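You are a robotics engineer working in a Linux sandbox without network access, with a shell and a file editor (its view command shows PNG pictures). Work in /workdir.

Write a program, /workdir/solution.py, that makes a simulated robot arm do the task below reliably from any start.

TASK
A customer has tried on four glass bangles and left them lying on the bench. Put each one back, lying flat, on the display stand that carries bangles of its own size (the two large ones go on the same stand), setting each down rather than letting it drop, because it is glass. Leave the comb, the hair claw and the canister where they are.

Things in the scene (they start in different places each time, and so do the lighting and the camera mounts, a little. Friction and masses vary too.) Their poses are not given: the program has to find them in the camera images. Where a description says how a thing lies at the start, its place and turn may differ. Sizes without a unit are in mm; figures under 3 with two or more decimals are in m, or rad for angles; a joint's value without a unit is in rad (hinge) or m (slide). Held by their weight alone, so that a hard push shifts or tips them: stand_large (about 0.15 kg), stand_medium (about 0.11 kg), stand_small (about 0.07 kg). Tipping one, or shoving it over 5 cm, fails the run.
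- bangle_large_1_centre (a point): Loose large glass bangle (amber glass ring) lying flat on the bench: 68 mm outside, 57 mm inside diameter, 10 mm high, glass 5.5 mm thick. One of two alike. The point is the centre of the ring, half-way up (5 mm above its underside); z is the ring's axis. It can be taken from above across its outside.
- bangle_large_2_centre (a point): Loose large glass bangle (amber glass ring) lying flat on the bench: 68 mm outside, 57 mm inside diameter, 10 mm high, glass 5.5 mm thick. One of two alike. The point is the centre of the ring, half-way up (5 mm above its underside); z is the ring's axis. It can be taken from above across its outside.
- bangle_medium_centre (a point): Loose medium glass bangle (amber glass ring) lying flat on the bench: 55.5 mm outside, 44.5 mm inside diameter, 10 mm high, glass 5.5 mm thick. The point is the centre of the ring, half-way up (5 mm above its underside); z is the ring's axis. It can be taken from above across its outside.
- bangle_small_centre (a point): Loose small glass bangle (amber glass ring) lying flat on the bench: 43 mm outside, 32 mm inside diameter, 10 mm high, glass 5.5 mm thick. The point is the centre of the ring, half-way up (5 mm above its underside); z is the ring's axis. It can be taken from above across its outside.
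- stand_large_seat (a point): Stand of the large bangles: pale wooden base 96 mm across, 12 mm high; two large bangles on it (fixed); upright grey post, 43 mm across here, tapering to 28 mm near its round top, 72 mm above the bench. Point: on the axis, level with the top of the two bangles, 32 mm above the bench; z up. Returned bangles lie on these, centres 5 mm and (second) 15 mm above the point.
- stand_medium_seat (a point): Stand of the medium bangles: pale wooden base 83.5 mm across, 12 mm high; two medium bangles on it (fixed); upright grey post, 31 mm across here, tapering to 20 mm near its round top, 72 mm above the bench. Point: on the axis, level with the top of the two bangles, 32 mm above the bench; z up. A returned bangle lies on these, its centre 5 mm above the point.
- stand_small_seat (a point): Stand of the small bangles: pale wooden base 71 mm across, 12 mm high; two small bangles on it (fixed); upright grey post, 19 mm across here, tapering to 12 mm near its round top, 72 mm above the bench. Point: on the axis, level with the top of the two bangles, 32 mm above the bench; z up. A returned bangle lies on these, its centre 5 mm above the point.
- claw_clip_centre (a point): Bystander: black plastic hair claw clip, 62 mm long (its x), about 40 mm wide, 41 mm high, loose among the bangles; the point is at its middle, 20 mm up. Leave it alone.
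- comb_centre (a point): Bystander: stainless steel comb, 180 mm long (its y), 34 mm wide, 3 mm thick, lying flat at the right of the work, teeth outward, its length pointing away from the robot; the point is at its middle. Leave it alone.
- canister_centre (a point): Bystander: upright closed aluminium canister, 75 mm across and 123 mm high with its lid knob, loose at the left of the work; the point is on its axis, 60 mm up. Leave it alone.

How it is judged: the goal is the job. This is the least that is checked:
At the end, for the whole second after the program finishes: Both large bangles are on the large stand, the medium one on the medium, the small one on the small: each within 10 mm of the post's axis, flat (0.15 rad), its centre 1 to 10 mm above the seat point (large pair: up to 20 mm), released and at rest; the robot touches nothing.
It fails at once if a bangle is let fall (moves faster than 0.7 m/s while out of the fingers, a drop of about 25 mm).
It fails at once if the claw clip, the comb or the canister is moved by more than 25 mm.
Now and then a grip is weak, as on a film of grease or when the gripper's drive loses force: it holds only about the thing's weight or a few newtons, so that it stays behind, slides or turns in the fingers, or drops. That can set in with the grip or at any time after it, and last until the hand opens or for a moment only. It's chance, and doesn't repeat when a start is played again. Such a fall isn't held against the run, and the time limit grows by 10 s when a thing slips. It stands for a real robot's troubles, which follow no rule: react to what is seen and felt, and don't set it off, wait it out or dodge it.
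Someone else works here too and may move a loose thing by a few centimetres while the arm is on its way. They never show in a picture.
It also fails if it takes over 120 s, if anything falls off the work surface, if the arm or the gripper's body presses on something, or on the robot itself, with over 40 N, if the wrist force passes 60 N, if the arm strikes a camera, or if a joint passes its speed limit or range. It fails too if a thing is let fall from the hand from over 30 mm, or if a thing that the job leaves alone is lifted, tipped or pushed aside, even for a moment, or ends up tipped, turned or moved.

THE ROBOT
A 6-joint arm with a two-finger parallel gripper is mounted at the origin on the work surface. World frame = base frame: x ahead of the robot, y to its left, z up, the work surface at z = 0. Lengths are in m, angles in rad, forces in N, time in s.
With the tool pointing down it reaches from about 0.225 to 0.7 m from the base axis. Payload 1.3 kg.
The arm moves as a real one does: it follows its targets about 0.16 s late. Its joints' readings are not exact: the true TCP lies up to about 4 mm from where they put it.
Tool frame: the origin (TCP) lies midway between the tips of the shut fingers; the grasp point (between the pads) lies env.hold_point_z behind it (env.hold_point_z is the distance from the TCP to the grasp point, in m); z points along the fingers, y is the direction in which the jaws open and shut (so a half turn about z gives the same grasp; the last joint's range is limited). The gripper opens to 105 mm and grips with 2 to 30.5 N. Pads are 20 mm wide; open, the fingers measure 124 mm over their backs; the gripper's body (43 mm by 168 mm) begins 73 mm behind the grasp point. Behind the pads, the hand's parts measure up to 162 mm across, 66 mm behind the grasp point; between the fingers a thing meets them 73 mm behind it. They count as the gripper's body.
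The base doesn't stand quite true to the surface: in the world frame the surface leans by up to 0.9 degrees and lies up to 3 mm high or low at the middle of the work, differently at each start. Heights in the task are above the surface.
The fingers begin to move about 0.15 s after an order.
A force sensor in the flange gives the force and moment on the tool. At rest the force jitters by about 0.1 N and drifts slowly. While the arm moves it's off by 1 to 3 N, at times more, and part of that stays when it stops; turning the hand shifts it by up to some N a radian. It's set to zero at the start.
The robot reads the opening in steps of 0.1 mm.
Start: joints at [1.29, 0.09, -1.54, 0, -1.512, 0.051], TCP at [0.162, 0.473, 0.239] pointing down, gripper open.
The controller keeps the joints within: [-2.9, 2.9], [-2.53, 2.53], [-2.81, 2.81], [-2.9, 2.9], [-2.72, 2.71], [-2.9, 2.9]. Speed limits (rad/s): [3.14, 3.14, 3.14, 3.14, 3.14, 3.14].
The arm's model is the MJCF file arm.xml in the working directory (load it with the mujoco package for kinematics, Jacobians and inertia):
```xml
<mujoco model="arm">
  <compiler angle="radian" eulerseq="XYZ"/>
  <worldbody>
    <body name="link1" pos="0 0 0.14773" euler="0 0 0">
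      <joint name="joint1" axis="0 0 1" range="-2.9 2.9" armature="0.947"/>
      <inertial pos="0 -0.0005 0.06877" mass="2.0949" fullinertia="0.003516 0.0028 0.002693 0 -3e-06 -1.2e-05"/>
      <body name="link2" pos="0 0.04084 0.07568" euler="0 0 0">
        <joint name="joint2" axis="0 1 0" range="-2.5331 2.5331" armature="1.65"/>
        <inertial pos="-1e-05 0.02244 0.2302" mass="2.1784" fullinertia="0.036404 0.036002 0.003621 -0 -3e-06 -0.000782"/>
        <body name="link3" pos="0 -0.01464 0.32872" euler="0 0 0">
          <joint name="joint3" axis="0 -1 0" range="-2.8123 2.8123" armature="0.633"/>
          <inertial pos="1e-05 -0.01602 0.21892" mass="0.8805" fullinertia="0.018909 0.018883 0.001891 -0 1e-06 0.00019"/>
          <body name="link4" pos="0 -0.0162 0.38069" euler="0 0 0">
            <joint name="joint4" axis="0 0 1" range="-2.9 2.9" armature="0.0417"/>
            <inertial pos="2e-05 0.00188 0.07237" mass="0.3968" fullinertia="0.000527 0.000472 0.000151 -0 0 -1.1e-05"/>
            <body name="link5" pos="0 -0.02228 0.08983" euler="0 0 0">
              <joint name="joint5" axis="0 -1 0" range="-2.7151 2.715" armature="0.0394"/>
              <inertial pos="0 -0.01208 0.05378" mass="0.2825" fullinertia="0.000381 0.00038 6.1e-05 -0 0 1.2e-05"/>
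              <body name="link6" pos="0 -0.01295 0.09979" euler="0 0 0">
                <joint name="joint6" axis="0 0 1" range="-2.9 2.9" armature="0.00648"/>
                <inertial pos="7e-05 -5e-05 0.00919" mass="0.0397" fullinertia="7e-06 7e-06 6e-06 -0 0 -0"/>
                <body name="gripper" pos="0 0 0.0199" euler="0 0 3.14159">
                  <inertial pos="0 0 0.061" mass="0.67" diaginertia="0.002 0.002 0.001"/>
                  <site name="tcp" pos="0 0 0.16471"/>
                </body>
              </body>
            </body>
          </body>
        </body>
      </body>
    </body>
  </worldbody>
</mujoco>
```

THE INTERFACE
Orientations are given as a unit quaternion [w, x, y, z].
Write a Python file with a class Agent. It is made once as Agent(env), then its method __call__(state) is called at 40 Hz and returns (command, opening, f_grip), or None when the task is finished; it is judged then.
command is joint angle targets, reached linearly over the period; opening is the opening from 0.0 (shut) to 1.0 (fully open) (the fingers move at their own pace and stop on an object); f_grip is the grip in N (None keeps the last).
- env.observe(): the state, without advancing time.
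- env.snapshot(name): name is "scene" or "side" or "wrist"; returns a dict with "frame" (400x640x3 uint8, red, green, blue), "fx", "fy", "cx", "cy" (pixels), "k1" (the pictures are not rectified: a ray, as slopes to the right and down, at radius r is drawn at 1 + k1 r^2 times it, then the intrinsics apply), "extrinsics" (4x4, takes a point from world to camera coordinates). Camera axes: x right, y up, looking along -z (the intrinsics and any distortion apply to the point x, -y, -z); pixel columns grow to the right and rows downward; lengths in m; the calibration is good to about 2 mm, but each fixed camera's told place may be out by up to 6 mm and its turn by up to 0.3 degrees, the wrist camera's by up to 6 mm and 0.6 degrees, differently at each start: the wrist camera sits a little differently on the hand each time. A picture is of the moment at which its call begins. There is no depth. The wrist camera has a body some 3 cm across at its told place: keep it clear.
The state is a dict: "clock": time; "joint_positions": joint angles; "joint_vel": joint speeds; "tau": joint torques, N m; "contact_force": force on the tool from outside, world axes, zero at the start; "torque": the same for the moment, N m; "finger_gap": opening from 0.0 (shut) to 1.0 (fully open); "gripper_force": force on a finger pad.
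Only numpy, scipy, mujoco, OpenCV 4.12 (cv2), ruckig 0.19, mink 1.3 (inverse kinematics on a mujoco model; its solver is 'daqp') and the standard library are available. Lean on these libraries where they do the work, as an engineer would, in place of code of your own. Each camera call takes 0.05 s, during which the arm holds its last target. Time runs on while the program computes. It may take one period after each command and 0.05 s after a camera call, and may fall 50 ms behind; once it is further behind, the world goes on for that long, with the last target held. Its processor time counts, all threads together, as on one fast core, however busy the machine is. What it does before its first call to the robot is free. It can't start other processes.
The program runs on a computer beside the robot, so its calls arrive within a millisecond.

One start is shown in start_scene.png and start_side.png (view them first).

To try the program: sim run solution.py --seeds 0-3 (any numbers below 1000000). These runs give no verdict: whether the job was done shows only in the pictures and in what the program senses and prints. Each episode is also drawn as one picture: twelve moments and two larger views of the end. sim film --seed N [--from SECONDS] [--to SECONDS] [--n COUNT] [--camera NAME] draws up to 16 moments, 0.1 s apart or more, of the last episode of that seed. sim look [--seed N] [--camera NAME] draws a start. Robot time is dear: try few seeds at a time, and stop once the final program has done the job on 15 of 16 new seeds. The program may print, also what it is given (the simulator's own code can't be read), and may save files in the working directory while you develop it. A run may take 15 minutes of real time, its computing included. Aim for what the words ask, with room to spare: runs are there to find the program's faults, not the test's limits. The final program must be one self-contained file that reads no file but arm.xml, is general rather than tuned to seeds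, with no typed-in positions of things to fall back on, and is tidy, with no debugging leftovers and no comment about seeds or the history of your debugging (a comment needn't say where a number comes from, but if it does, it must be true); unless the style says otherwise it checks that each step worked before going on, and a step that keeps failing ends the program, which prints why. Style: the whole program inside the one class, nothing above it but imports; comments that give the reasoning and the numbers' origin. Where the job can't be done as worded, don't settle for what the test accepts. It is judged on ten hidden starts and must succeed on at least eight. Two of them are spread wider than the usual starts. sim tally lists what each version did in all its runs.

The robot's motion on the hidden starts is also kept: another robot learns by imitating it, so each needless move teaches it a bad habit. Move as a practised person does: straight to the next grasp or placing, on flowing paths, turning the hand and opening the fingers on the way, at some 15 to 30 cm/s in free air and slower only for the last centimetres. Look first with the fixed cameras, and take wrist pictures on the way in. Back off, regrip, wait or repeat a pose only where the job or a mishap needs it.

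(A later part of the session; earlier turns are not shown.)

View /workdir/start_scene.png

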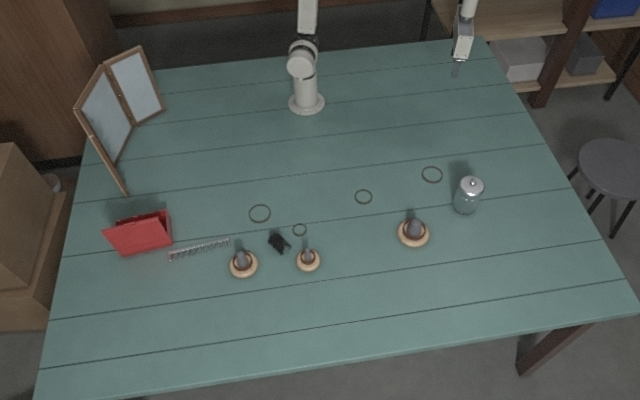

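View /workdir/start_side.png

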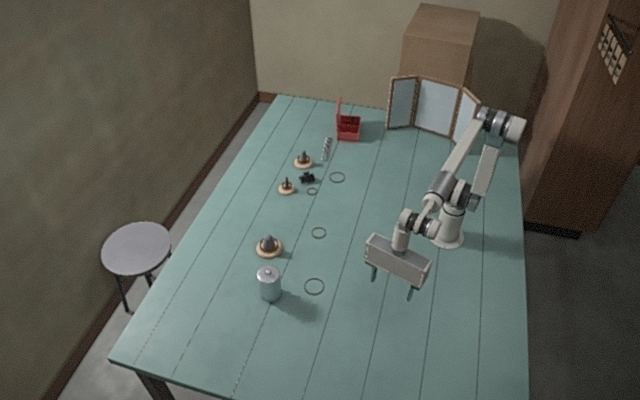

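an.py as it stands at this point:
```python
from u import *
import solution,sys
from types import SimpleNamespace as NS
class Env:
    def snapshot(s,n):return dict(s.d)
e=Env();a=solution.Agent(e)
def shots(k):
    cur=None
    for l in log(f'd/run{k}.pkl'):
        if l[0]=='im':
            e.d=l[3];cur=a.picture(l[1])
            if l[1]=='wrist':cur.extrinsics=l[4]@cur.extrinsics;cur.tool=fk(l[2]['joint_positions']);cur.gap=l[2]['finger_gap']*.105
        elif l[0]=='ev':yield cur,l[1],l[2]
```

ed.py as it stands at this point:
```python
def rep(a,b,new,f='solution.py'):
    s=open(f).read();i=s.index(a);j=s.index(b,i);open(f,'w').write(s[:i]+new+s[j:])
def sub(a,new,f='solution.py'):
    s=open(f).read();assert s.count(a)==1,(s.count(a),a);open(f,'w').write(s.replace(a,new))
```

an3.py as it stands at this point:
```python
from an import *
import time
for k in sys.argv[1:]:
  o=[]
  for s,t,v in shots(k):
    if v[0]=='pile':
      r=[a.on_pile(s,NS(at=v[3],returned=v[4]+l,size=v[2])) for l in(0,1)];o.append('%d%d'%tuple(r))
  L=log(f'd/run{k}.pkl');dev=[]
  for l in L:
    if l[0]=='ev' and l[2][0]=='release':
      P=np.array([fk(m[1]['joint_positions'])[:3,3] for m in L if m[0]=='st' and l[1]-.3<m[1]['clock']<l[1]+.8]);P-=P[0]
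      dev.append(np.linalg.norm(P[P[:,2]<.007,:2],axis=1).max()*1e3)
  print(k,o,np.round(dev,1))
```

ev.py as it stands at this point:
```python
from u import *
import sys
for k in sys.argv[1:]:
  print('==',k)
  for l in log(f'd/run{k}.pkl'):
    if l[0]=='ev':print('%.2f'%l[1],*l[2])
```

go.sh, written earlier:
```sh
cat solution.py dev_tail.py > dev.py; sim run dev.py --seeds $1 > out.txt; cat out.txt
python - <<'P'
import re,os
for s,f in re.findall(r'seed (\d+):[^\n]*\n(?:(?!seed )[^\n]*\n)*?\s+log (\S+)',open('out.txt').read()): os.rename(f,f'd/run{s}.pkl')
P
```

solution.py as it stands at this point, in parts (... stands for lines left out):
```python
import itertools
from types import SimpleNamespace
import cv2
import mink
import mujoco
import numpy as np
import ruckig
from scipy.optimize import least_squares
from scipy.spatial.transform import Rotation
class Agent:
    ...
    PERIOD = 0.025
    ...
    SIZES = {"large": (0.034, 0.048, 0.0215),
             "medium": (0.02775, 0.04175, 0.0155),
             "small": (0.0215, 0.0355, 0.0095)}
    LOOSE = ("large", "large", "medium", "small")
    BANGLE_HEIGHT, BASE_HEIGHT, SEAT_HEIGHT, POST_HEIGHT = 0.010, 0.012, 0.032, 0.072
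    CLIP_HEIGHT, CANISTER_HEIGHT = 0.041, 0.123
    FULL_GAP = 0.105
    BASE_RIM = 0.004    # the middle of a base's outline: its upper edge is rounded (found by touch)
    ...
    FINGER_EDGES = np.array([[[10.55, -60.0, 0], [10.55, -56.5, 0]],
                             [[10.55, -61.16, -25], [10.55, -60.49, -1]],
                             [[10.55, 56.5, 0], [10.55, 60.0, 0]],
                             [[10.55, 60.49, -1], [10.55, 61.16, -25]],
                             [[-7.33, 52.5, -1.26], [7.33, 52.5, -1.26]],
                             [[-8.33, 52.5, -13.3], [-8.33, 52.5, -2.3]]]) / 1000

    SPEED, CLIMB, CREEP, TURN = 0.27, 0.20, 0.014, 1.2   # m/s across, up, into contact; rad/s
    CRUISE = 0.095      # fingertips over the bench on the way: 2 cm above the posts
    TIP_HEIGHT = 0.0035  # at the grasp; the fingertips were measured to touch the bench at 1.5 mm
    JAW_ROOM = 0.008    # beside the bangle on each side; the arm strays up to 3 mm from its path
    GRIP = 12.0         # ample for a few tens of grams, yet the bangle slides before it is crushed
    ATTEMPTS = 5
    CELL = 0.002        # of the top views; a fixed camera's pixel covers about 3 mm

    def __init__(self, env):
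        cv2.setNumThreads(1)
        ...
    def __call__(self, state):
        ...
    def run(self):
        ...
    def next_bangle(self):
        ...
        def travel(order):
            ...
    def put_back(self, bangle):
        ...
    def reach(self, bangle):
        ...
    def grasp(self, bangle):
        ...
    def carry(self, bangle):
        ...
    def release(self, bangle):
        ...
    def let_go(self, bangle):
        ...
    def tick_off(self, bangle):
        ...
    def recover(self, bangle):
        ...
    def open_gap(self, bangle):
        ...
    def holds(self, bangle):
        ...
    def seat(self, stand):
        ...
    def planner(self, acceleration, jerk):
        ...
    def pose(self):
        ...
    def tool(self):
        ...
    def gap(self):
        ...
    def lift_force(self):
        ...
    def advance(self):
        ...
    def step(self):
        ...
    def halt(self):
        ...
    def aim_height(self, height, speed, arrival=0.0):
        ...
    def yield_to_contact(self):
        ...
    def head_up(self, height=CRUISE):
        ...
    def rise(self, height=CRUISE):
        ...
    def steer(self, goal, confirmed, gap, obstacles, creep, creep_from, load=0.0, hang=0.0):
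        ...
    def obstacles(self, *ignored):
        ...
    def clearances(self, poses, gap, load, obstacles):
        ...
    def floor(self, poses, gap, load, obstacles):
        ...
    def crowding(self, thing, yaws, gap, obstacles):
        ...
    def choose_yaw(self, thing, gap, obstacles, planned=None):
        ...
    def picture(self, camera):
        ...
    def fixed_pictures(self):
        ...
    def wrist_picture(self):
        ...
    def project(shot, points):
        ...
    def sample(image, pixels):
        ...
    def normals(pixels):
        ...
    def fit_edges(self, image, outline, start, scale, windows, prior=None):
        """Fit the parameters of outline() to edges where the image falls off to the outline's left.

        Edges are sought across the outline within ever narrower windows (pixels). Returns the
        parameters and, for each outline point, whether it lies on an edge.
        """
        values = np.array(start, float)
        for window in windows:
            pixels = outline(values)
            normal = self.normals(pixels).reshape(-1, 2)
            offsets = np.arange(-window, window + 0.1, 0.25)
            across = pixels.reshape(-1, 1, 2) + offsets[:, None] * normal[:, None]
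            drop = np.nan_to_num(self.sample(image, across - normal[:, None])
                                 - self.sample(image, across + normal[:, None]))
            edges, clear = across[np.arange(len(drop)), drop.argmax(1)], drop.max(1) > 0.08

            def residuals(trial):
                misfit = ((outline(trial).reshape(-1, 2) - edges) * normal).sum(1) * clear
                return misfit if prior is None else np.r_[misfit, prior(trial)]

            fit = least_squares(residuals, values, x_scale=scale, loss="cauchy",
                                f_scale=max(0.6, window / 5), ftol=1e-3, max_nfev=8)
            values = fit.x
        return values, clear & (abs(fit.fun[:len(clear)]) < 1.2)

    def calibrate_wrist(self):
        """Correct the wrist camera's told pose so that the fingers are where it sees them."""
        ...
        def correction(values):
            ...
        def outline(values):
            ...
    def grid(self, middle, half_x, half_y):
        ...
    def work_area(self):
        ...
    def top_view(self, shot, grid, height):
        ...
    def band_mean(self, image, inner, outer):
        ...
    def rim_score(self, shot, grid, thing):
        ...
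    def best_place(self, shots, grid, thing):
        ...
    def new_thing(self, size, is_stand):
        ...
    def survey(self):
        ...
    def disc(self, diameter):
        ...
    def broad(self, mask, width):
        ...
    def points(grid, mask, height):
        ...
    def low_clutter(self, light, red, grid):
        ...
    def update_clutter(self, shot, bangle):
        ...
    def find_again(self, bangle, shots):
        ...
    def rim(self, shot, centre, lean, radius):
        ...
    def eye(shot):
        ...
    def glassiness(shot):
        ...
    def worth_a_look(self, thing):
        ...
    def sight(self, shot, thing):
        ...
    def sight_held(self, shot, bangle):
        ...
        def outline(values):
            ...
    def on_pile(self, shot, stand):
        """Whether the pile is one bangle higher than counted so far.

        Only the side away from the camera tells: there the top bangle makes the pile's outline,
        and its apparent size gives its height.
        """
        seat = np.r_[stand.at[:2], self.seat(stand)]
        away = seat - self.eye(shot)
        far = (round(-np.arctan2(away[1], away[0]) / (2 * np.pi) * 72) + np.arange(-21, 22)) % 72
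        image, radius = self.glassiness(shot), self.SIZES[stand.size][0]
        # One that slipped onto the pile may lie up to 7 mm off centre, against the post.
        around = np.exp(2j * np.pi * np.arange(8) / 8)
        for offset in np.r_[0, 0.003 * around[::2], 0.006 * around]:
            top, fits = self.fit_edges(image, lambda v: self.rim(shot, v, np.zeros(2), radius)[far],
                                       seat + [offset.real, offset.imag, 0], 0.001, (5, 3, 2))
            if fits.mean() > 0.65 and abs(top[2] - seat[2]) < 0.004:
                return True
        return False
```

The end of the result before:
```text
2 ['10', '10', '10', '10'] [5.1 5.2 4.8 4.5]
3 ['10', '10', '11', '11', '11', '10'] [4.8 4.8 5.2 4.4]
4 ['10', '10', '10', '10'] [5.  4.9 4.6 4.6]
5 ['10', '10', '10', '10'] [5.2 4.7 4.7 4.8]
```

```bash
cd /workdir; cat > an4.py <<'E'
from an import *
fe=a.fit_edges
for k in sys.argv[1:]:
  for s,t,v in shots(k):
    if v[0]=='pile':
      for l in(0,1):
        st=NS(at=v[3],returned=v[4]+l,size=v[2]);seat=np.r_[st.at[:2],a.seat(st)];o=[]
        def f(*x):
            r,ft=fe(*x);o.append((round(float(ft.mean()),2),((r-seat)*1e3).round(1).tolist()));return r,ft&False
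        a.fit_edges=f;a.on_pile(s,st)
        o=sorted(o)[::-1];print(k,t,l,o[0],[x for x in o if abs(x[1][2])<4][:1])
E
python an4.py 2 3
```

```text
2 6.2333 0 (0.84, [0.8, -0.4, -0.0]) [(0.84, [0.8, -0.4, -0.0])]
2 6.2333 1 (0.79, [0.9, -0.2, -9.7]) [(0.58, [0.7, 4.1, -3.8])]
2 11.9833 0 (0.77, [0.8, -0.8, -0.4]) [(0.77, [0.8, -0.8, -0.4])]
2 11.9833 1 (0.63, [2.0, 3.0, -6.1]) [(0.42, [-0.1, 7.6, 1.3])]
2 17.8083 0 (0.84, [0.7, 0.1, 0.5]) [(0.84, [0.7, 0.1, 0.5])]
2 17.8083 1 (0.79, [655.6, -4526.3, -6517.5]) [(0.49, [-0.6, 5.6, -0.9])]
2 22.5833 0 (1.0, [0.8, 0.2, -0.1]) [(1.0, [0.8, 0.2, -0.1])]
2 22.5833 1 (0.98, [0.7, 1.3, -9.0]) [(0.44, [-0.4, 6.7, -1.2])]
3 6.3917 0 (0.81, [0.8, -0.4, 0.3]) [(0.81, [0.8, -0.4, 0.3])]
3 6.3917 1 (0.81, [0.8, -0.3, -9.6]) [(0.21, [-7.4, 1.2, 1.4])]
3 12.6417 0 (0.77, [0.4, -0.8, 0.1]) [(0.77, [0.4, -0.8, 0.1])]
3 12.6417 1 (0.53, [4.4, 1.7, -4.0]) [(0.42, [3.9, 5.2, -0.1])]
3 18.2417 0 (0.7, [-2.9, 5.6, 1.8]) [(0.7, [-2.9, 5.6, 1.8])]
3 18.2417 1 (0.7, [0.3, 7.1, -3.7]) [(0.7, [0.3, 7.1, -3.7])]
3 18.8917 0 (0.95, [-3.2, 6.5, 1.6]) [(0.95, [-3.2, 6.5, 1.6])]
3 18.8917 1 (0.91, [-2.8, 6.7, -7.8]) [(0.79, [3.4, 9.6, 3.8])]
3 19.1917 0 (0.95, [-3.2, 6.6, 1.8]) [(0.95, [-3.2, 6.6, 1.8])]
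3 19.1917 1 (0.91, [-3.0, 6.7, -7.9]) [(0.88, [3.0, 9.3, 3.9])]
3 25.0417 0 (1.0, [1.3, -0.4, 0.0]) [(1.0, [1.3, -0.4, 0.0])]
3 25.0417 1 (0.95, [1.3, -0.3, -9.9]) [(0.49, [-1.9, 3.6, -2.4])]
```

```bash
cd /workdir; python - <<'E'
from ed import *
sub("if fits.mean() > 0.65 and abs(top[2] - seat[2]) < 0.004:","if fits.mean() > 0.65 and abs(top[2] - seat[2]) < 0.003 and np.linalg.norm(top[:2] - seat[:2]) < 0.0085:")
sub('''values, x_scale=scale, loss="cauchy",
                                f_scale''','''values, x_scale=scale, bounds=(values - leash, values + leash),
                                loss="cauchy", f_scale''')
sub("        values = np.array(start, float)\n","        values, leash = np.array(start, float), 25 * np.asarray(scale)\n")
sub("the arm strays up to 3 mm from its path","the arm strays up to 5 mm from its path")
E
python an3.py 2 3 | cut -c1-50
cat > stage.py <<'E'

_Dev=Agent
class Agent(_Dev):
    done=()
    def goto(s,p):
        s.across.now.max_velocity=[.25,.25,1.]; s.across.now.target_position=[p[0],p[1],s.pose()[3]]; s.aim_height(p[2],.12); s.rested=0
        while s.rested<.3: yield s.step()
    def carry(s,b):
        if b.identity in s.done or len(s.done)>2: return (yield from super().carry(b))
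        k=len(s.done); s.done+=(b.identity,); st=s.stands[b.size]; home=b.at.copy()
        yield from s.rise()
        yield from s.goto([*st.at[:2],s.bench+.1]); sh=yield from s.wrist_picture(); s.sight(sh,st)
        yaw=s.pose()[3]; u=-np.array([np.cos(yaw),np.sin(yaw)])
        p,h=[(st.at[:2]+u*(st.radius+b.radius-.010),.013),(home[:2],.001),(st.at[:2]+u*(2*b.radius-.009),.033)][k]
        yield from s.goto([*p,s.bench+.1]); yield from s.goto([*p,(s.bench if k!=1 else home[2]-.005)+h+.0035])
        yield from s.let_go(b); yield from s.rise()
        if k==1: yield from s.goto([.5,-np.sign(p[1])*.15,s.bench+.1])
        b.at=np.r_[s.pose()[:2],s.bench+.005]
        return "staged %d"%k
E
sed 's/cat solution.py dev_tail.py/cat solution.py dev_tail.py $2/' -i go.sh; bash go.sh 7 stage.py; python ev.py 7 | cut -c1-130
```

```text
2 ['10', '10', '10', '10'] [5.1 5.2 4.8 4.5]
3 ['10', '10', '10', '10', '10', '10'] [4.8 4.8 5.
seed 7: ran (53.81 s, 0.46 s of it while the program computed)
  peaks (forces smoothed over 0.04 s; joint_speed as a share of its limit): {'wrist_N': 3.89, 'joint_speed': 0.36}
  printed:
    log d/r1799225945676937376.pkl
    medium bangle: staged 0
    small bangle: staged 1
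    large bangle: staged 2
    All four bangles are put back.
seed 7 drawn, picture: /workdir/pics/film_20_7.png
1 run
== 7
0.00 yaw medium False 1.87 0.0
2.34 sight medium False True [420.3  83.    7.9] [10.3 -3.   2.9] [0. 0.] 1.0 tip [375. 137.  95.] 0.02
2.67 sight medium False True [420.9  83.1   7.3] [ 0.6  0.  -0.6] [0. 0.] 1.0 tip [408.  91.  91.] 0.024
2.99 sight medium False True [420.9  83.    7.2] [-0.  -0.1 -0.2] [0. 0.] 1.0 tip [422.  84.  42.] 0.024
3.34 reach medium None  gap 71.5 [-1.4  1.3  0.1]
3.64 grasp medium None  gap 55.3 [-2.1  1.5  1.2]
6.42 sight medium True True [670.7 153.5   9.9] [-1.6  0.5  2.9] [0. 0.] 0.88 tip [672. 152. 103.] 0.028
9.94 recover medium None  gap 71.5 [-1.4  1.3  0. ]
9.94 yaw medium False 1.87 0.27
10.25 sight medium False True [689.5  94.7  15.8] [-0.5  2.7  5. ] [ 0.05 -0.22] 1.0 tip [688.  97. 100.] 0.06
10.25 yaw medium False 1.87 0.4
10.57 sight medium False True [689.5  94.5  15.6] [-0.  -0.1 -0.2] [ 0.05 -0.22] 1.0 tip [692.  93.  75.] 0.032
10.57 yaw medium False 1.87 0.39
11.03 reach medium None  gap 71.5 [-0.6  2.6 -0.2]
11.32 grasp medium None  gap 55.4 [-1.2  0.8  0.6]
11.32 yaw medium True 1.87 0.0
11.97 held [ 0.3  0.  -2.1] -0.2 0.75 0.016
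11.97 sight medium True True [671.2 153.6   9.5] [ 0.5  0.1 -0.3] [0. 0.] 0.99 tip [688.  97.  77.] 0.016
12.30 held [ 0.5  0.  -1.9] -0.22 0.93 0.016
12.30 sight medium True True [670.9 153.7  10. ] [-0.3  0.1  0.4] [0. 0.] 0.9 tip [679. 135. 104.] 0.024
12.62 held [ 0.5  0.  -2.1] -0.22 0.92 0.012
12.62 sight medium True True [670.7 153.6   9.7] [-0.2 -0.1 -0.2] [0. 0.] 0.79 tip [672. 153.  91.] 0.024
13.82 carry medium None h 0.5 xy [0.2 0. ] gap 55.8 [-1.8  1.3  3.4]
14.07 pile True medium [0.6707 0.1536 0.0097] 0
14.07 release medium None  gap 67.5 [-1.3  1.2 -0.1]
14.07 yaw small False 1.87 0.0
14.97 sight small False True [472.3 208.9   8.4] [-0.1 -0.1  0.5] [0. 0.] 1.0 tip [595. 176. 103.] 0.024
15.30 sight small False True [472.5 208.3   8.8] [ 0.2 -0.7  0.4] [0. 0.] 1.0 tip [513. 198. 100.] 0.024
15.62 sight small False True [472.4 207.9   9.2] [-0.1 -0.3  0.4] [0. 0.] 1.0 tip [477. 210.  58.] 0.016
16.20 reach small None  gap 59.0 [-1.3  1.5 -0.6]
16.50 grasp small None  gap 42.5 [-1.4  1.3  0.6]
20.05 sight small True True [ 670.3 -239.3    5.2] [-4.  -0.3 -1.7] [0. 0.] 0.82 tip [ 674. -239.  106.] 0.02
27.52 sight small True False [ 670.3 -239.3    5.2] [0. 0. 0.] [0. 0.] 0.82 tip [ 500. -150.  101.] 0.004
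27.52 recover small None  gap 59.0 [-1.4  1.3 -0.2]
27.52 yaw small False 1.87 0.0
29.18 sight small False True [474.2 207.8   9.1] [10.2 -4.2  2.8] [0. 0.] 1.0 tip [472. 122.  96.] 0.032
29.18 yaw small False 1.87 0.0
29.51 sight small False True [473.3 207.7   9.2] [-0.9 -0.2  0.1] [0. 0.] 1.0 tip [467. 192.  93.] 0.02
29.51 yaw small False 1.87 0.0
29.83 sight small False True [473.  207.5   9.1] [-0.3 -0.1 -0.1] [0. 0.] 1.0 tip [475. 208.  45.] 0.024
30.21 reach small None  gap 59.0 [-1.2  1.4  0.7]
30.51 grasp small None  gap 42.5 [-1.8  1.5  0.8]
30.51 yaw small True 1.87 0.0
32.78 held [ 0.3  0.  -1.9] 0.01 0.92 0.008
32.78 sight small True False [ 670.3 -239.3    5.2] [0. 0. 0.] [0. 0.] 0.92 tip [ 651. -191.  102.] 0.004
33.11 held [ 0.3  0.  -2.1] -0.02 0.97 0.016
33.11 sight small True True [ 670.3 -239.4    5. ] [ 0.  -0.1 -0.2] [0. 0.] 0.82 tip [ 669. -234.   99.] 0.024
33.43 held [ 0.3  0.  -2.1] -0.01 0.96 0.012
33.43 sight small True True [ 670.3 -239.4    5.1] [-0.   0.1  0.1] [0. 0.] 0.82 tip [ 671. -239.   92.] 0.028
34.41 carry small None h 0.6 xy [ 0.3 -0.1] gap 42.5 [-1.7  1.5  2.5]
34.68 pile True small [ 0.6703 -0.2394  0.0051] 0
34.68 release small None  gap 56.5 [-1.9  1.4  0.3]
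34.68 yaw large False 2.08 0.0
35.01 sight large False True [ 560.3 -229.8    4.7] [-2.   1.2 -3.2] [0. 0.] 1.0 tip [ 667. -239.   47.] 0.024
35.33 sight large False True [ 560.8 -229.8    5.1] [ 0.5 -0.1  0.3] [0. 0.] 1.0 tip [ 650. -239.   97.] 0.024
35.66 sight large False True [ 560.8 -230.4    5.8] [ 0.1 -0.6  0.8] [0. 0.] 1.0 tip [ 586. -234.   94.] 0.028
35.98 sight large False True [ 560.6 -230.7    6.1] [-0.3 -0.2  0.3] [0. 0.] 1.0 tip [ 565. -232.   48.] 0.024
36.53 reach large None  gap 84.0 [-1.6  1.6 -0. ]
36.83 grasp large None  gap 67.7 [-2.5  1.7  0.4]
39.48 sight large True True [699.4 -10.    8.4] [-3.   1.   1.5] [0. 0.] 0.93 tip [702. -11. 102.] 0.024
42.73 recover large None  gap 84.0 [-2.3  1.6  0. ]
42.73 yaw large False 2.08 0.0
43.06 sight large False True [743.4 -89.1   9.6] [-0.6  0.9  0.2] [0. 0.] 1.0 tip [730. -64. 103.] 0.028
43.06 yaw large False 2.08 0.0
43.38 sight large False True [743.5 -89.    9.5] [ 0.1  0.  -0.1] [0. 0.] 1.0 tip [743. -88.  94.] 0.028
43.38 yaw large False 2.08 0.0
43.71 sight large False True [743.3 -89.1   9.3] [-0.2 -0.  -0.2] [0. 0.] 1.0 tip [745. -89.  37.] 0.028
44.01 reach large None  gap 84.0 [-2.5  2.1 -0.1]
44.31 grasp large None  gap 67.7 [-1.6  1.6  1.1]
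44.31 yaw large True 2.08 0.0
45.18 held [ 0.4  0.  -1. ] -0.0 0.94 0.008
45.18 sight large True True [699.9 -10.    7.9] [ 0.5  0.1 -0.5] [0. 0.] 1.0 tip [732. -68. 102.] 0.016
45.51 held [ 0.3  0.  -0.9] 0.0 0.89 0.008
45.51 sight large True True [699.4 -10.    8.3] [-0.4 -0.   0.3] [0. 0.] 0.97 tip [706. -19. 102.] 0.02
46.53 carry large None h 0.6 xy [ 0.5 -0. ] gap 67.7 [-2.   1.3  2.5]
46.81 pile True large [ 0.6994 -0.01    0.0083] 0
46.81 release large None  gap 81.5 [-2.   1.5  0.1]
46.81 yaw large False 2.08 0.0
47.73 sight large False True [508.7  43.6   7.9] [0.4 0.6 0. ] [0. 0.] 1.0 tip [618.  13. 101.] 0.016
48.06 sight large False True [508.4  43.1   8.8] [-0.2 -0.5  0.8] [0. 0.] 1.0 tip [539.  34.  98.] 0.024
48.38 sight large False True [508.2  42.9   8.9] [-0.3 -0.3  0.1] [0. 0.] 1.0 tip [513.  44.  52.] 0.024
48.93 reach large None  gap 84.0 [-2.4  0.7 -0.4]
49.23 grasp large None  gap 67.9 [-1.9  2.   0.2]
49.23 yaw large True 2.08 0.0
50.38 held [-0.2  0.  -1.6] -0.01 0.78 0.02
50.38 sight large True True [699.4 -10.9   9.1] [-0.1 -0.9  0.8] [0. 0.] 0.53 tip [636.   8. 105.] 0.024
50.71 held [-0.3  0.  -1.3] 0.0 0.9 0.008
50.71 sight large True True [699.3 -10.2   8.9] [-0.   0.7 -0.2] [0. 0.] 0.76 tip [692.  -7. 100.] 0.024
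51.58 carry large None h 0.3 xy [0.4 0.1] gap 67.9 [-2.4  1.5  2.9]
51.86 pile True large [ 0.6993 -0.0102  0.0089] 1
51.86 release large None  gap 81.6 [-2.1  1.8  0.8]
```

```bash
cd /workdir; sed -i 's/TIP_HEIGHT = 0.0035  #/TIP_HEIGHT = 0.003  #/' solution.py; cat > an5.py <<'E'
from an import *
O=[]
for k in sys.argv[1:]:
  prev=None
  for s,t,v in shots(k):
    if v[0]=='sight' and not v[2] and v[3] and v[9][2]-v[4][2]>55:
      b=NS(at=v[4]/1e3,radius=a.SIZES[v[1]][0],is_stand=False);a.bangles=[b];a.clutter=np.zeros((0,3));a.bench=b.at[2]-.005
      a.update_clutter(s,b)
      if len(a.clutter):
        im=s.frame.copy()
        for u in a.project(s,np.c_[a.clutter[:,:2],a.clutter[:,2]*0+a.bench]):cv2.circle(im,(int(u[0]),int(u[1])),2,(255,0,0),-1)
        cv2.putText(im,f'{k} {t:.1f}',(5,25),0,.8,(255,255,0),2);O.append(cv2.resize(im,(480,300)))
print(len(O));sheet(O[:24],4)
E
python an5.py 2 3 4 5 7
```

View /workdir/m.png

View /workdir/pics/film_20_7.png

```text
Traceback (most recent call last):
  File "/workdir/an5.py", line 8, in <module>
    a.update_clutter(s,b)
    ~~~~~~~~~~~~~~~~^^^^^
  File "/workdir/solution.py", line 697, in update_clutter
    renewed = self.sample(np.float32(visible), cells)[:, 0] > 0.9
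              ~~~~~~~~~~~^^^^^^^^^^^^^^^^^^^^^^^^^^^^
  File "/workdir/solution.py", line 497, in sample
    flat = pixels.reshape(len(pixels), -1, 2).astype(np.float32)
           ~~~~~~~~~~~~~~^^^^^^^^^^^^^^^^^^^^
ValueError: cannot reshape array of size 0 into shape (0,newaxis,2)
```

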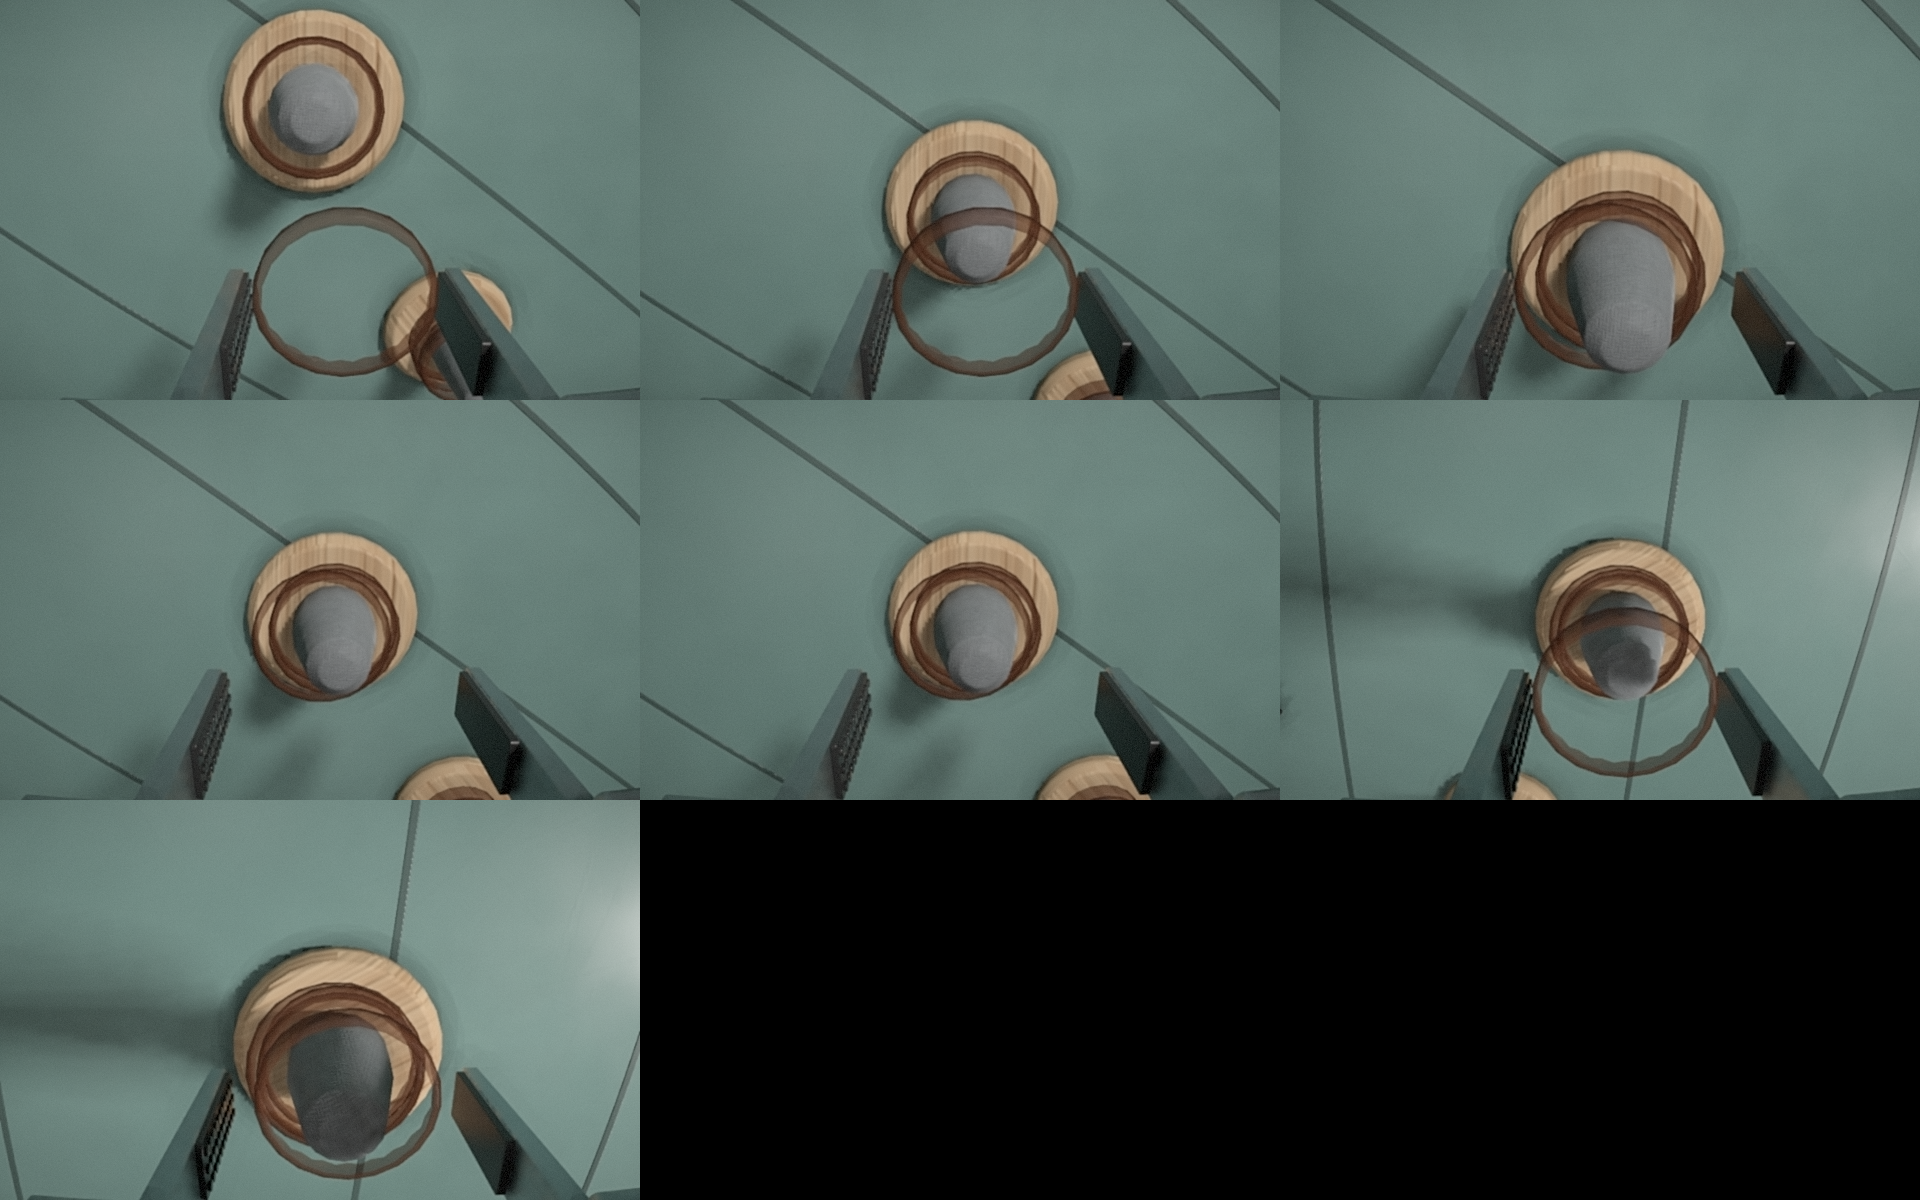

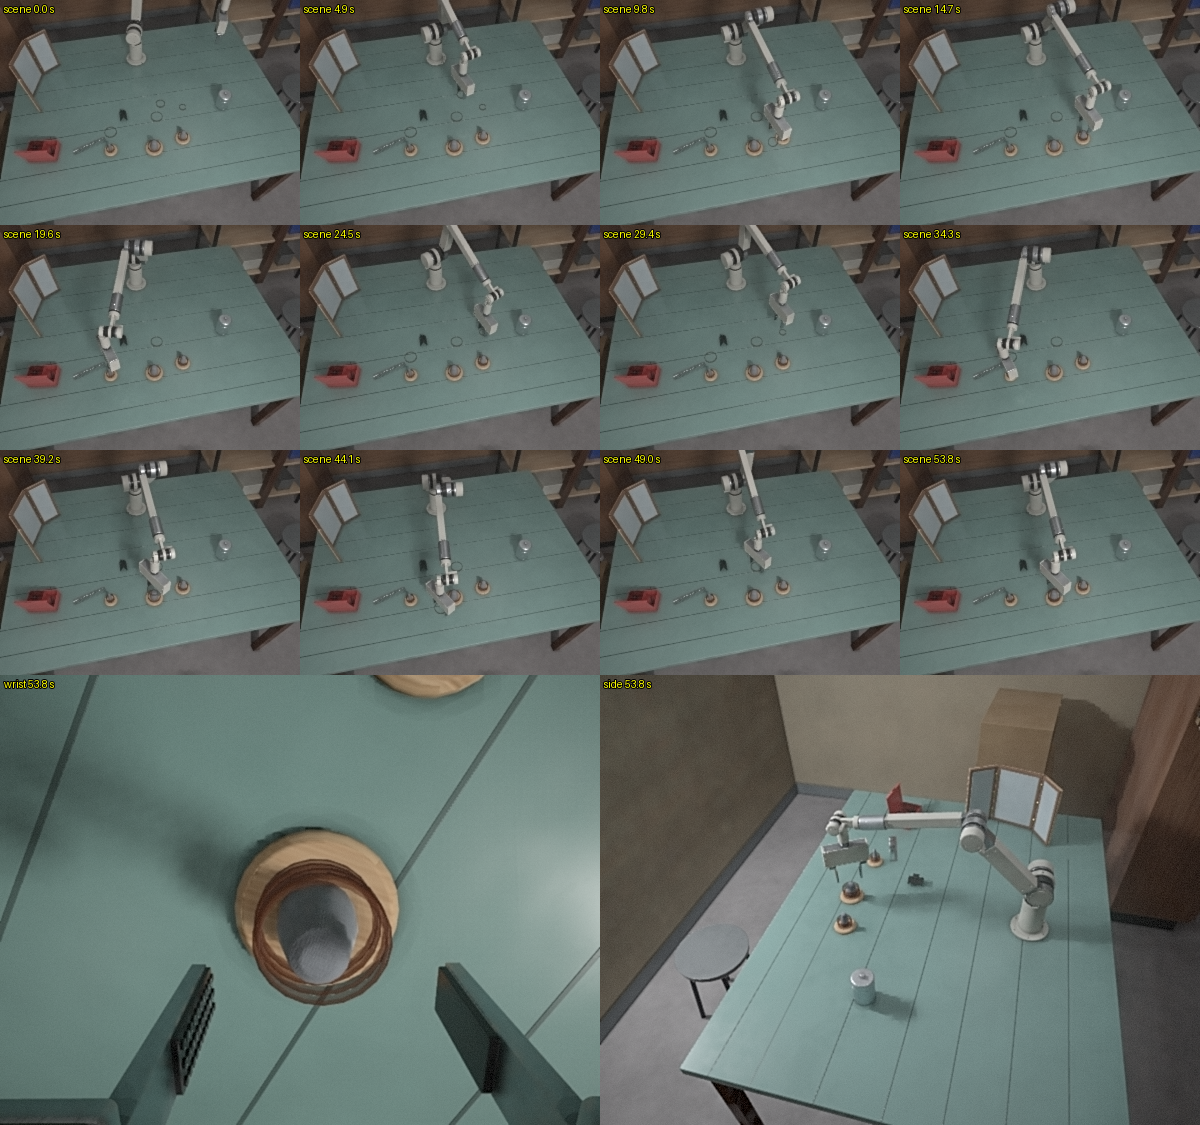

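```bash
cd /workdir; sed -i 's/a.clutter=np.zeros((0,3))/a.clutter=np.array([[5.,5,.1]])/; s/if len(a.clutter):/if len(a.clutter)>1:/' an5.py; python an5.py 2 3 4 5 7
```

View /workdir/m.png

```text
21
```

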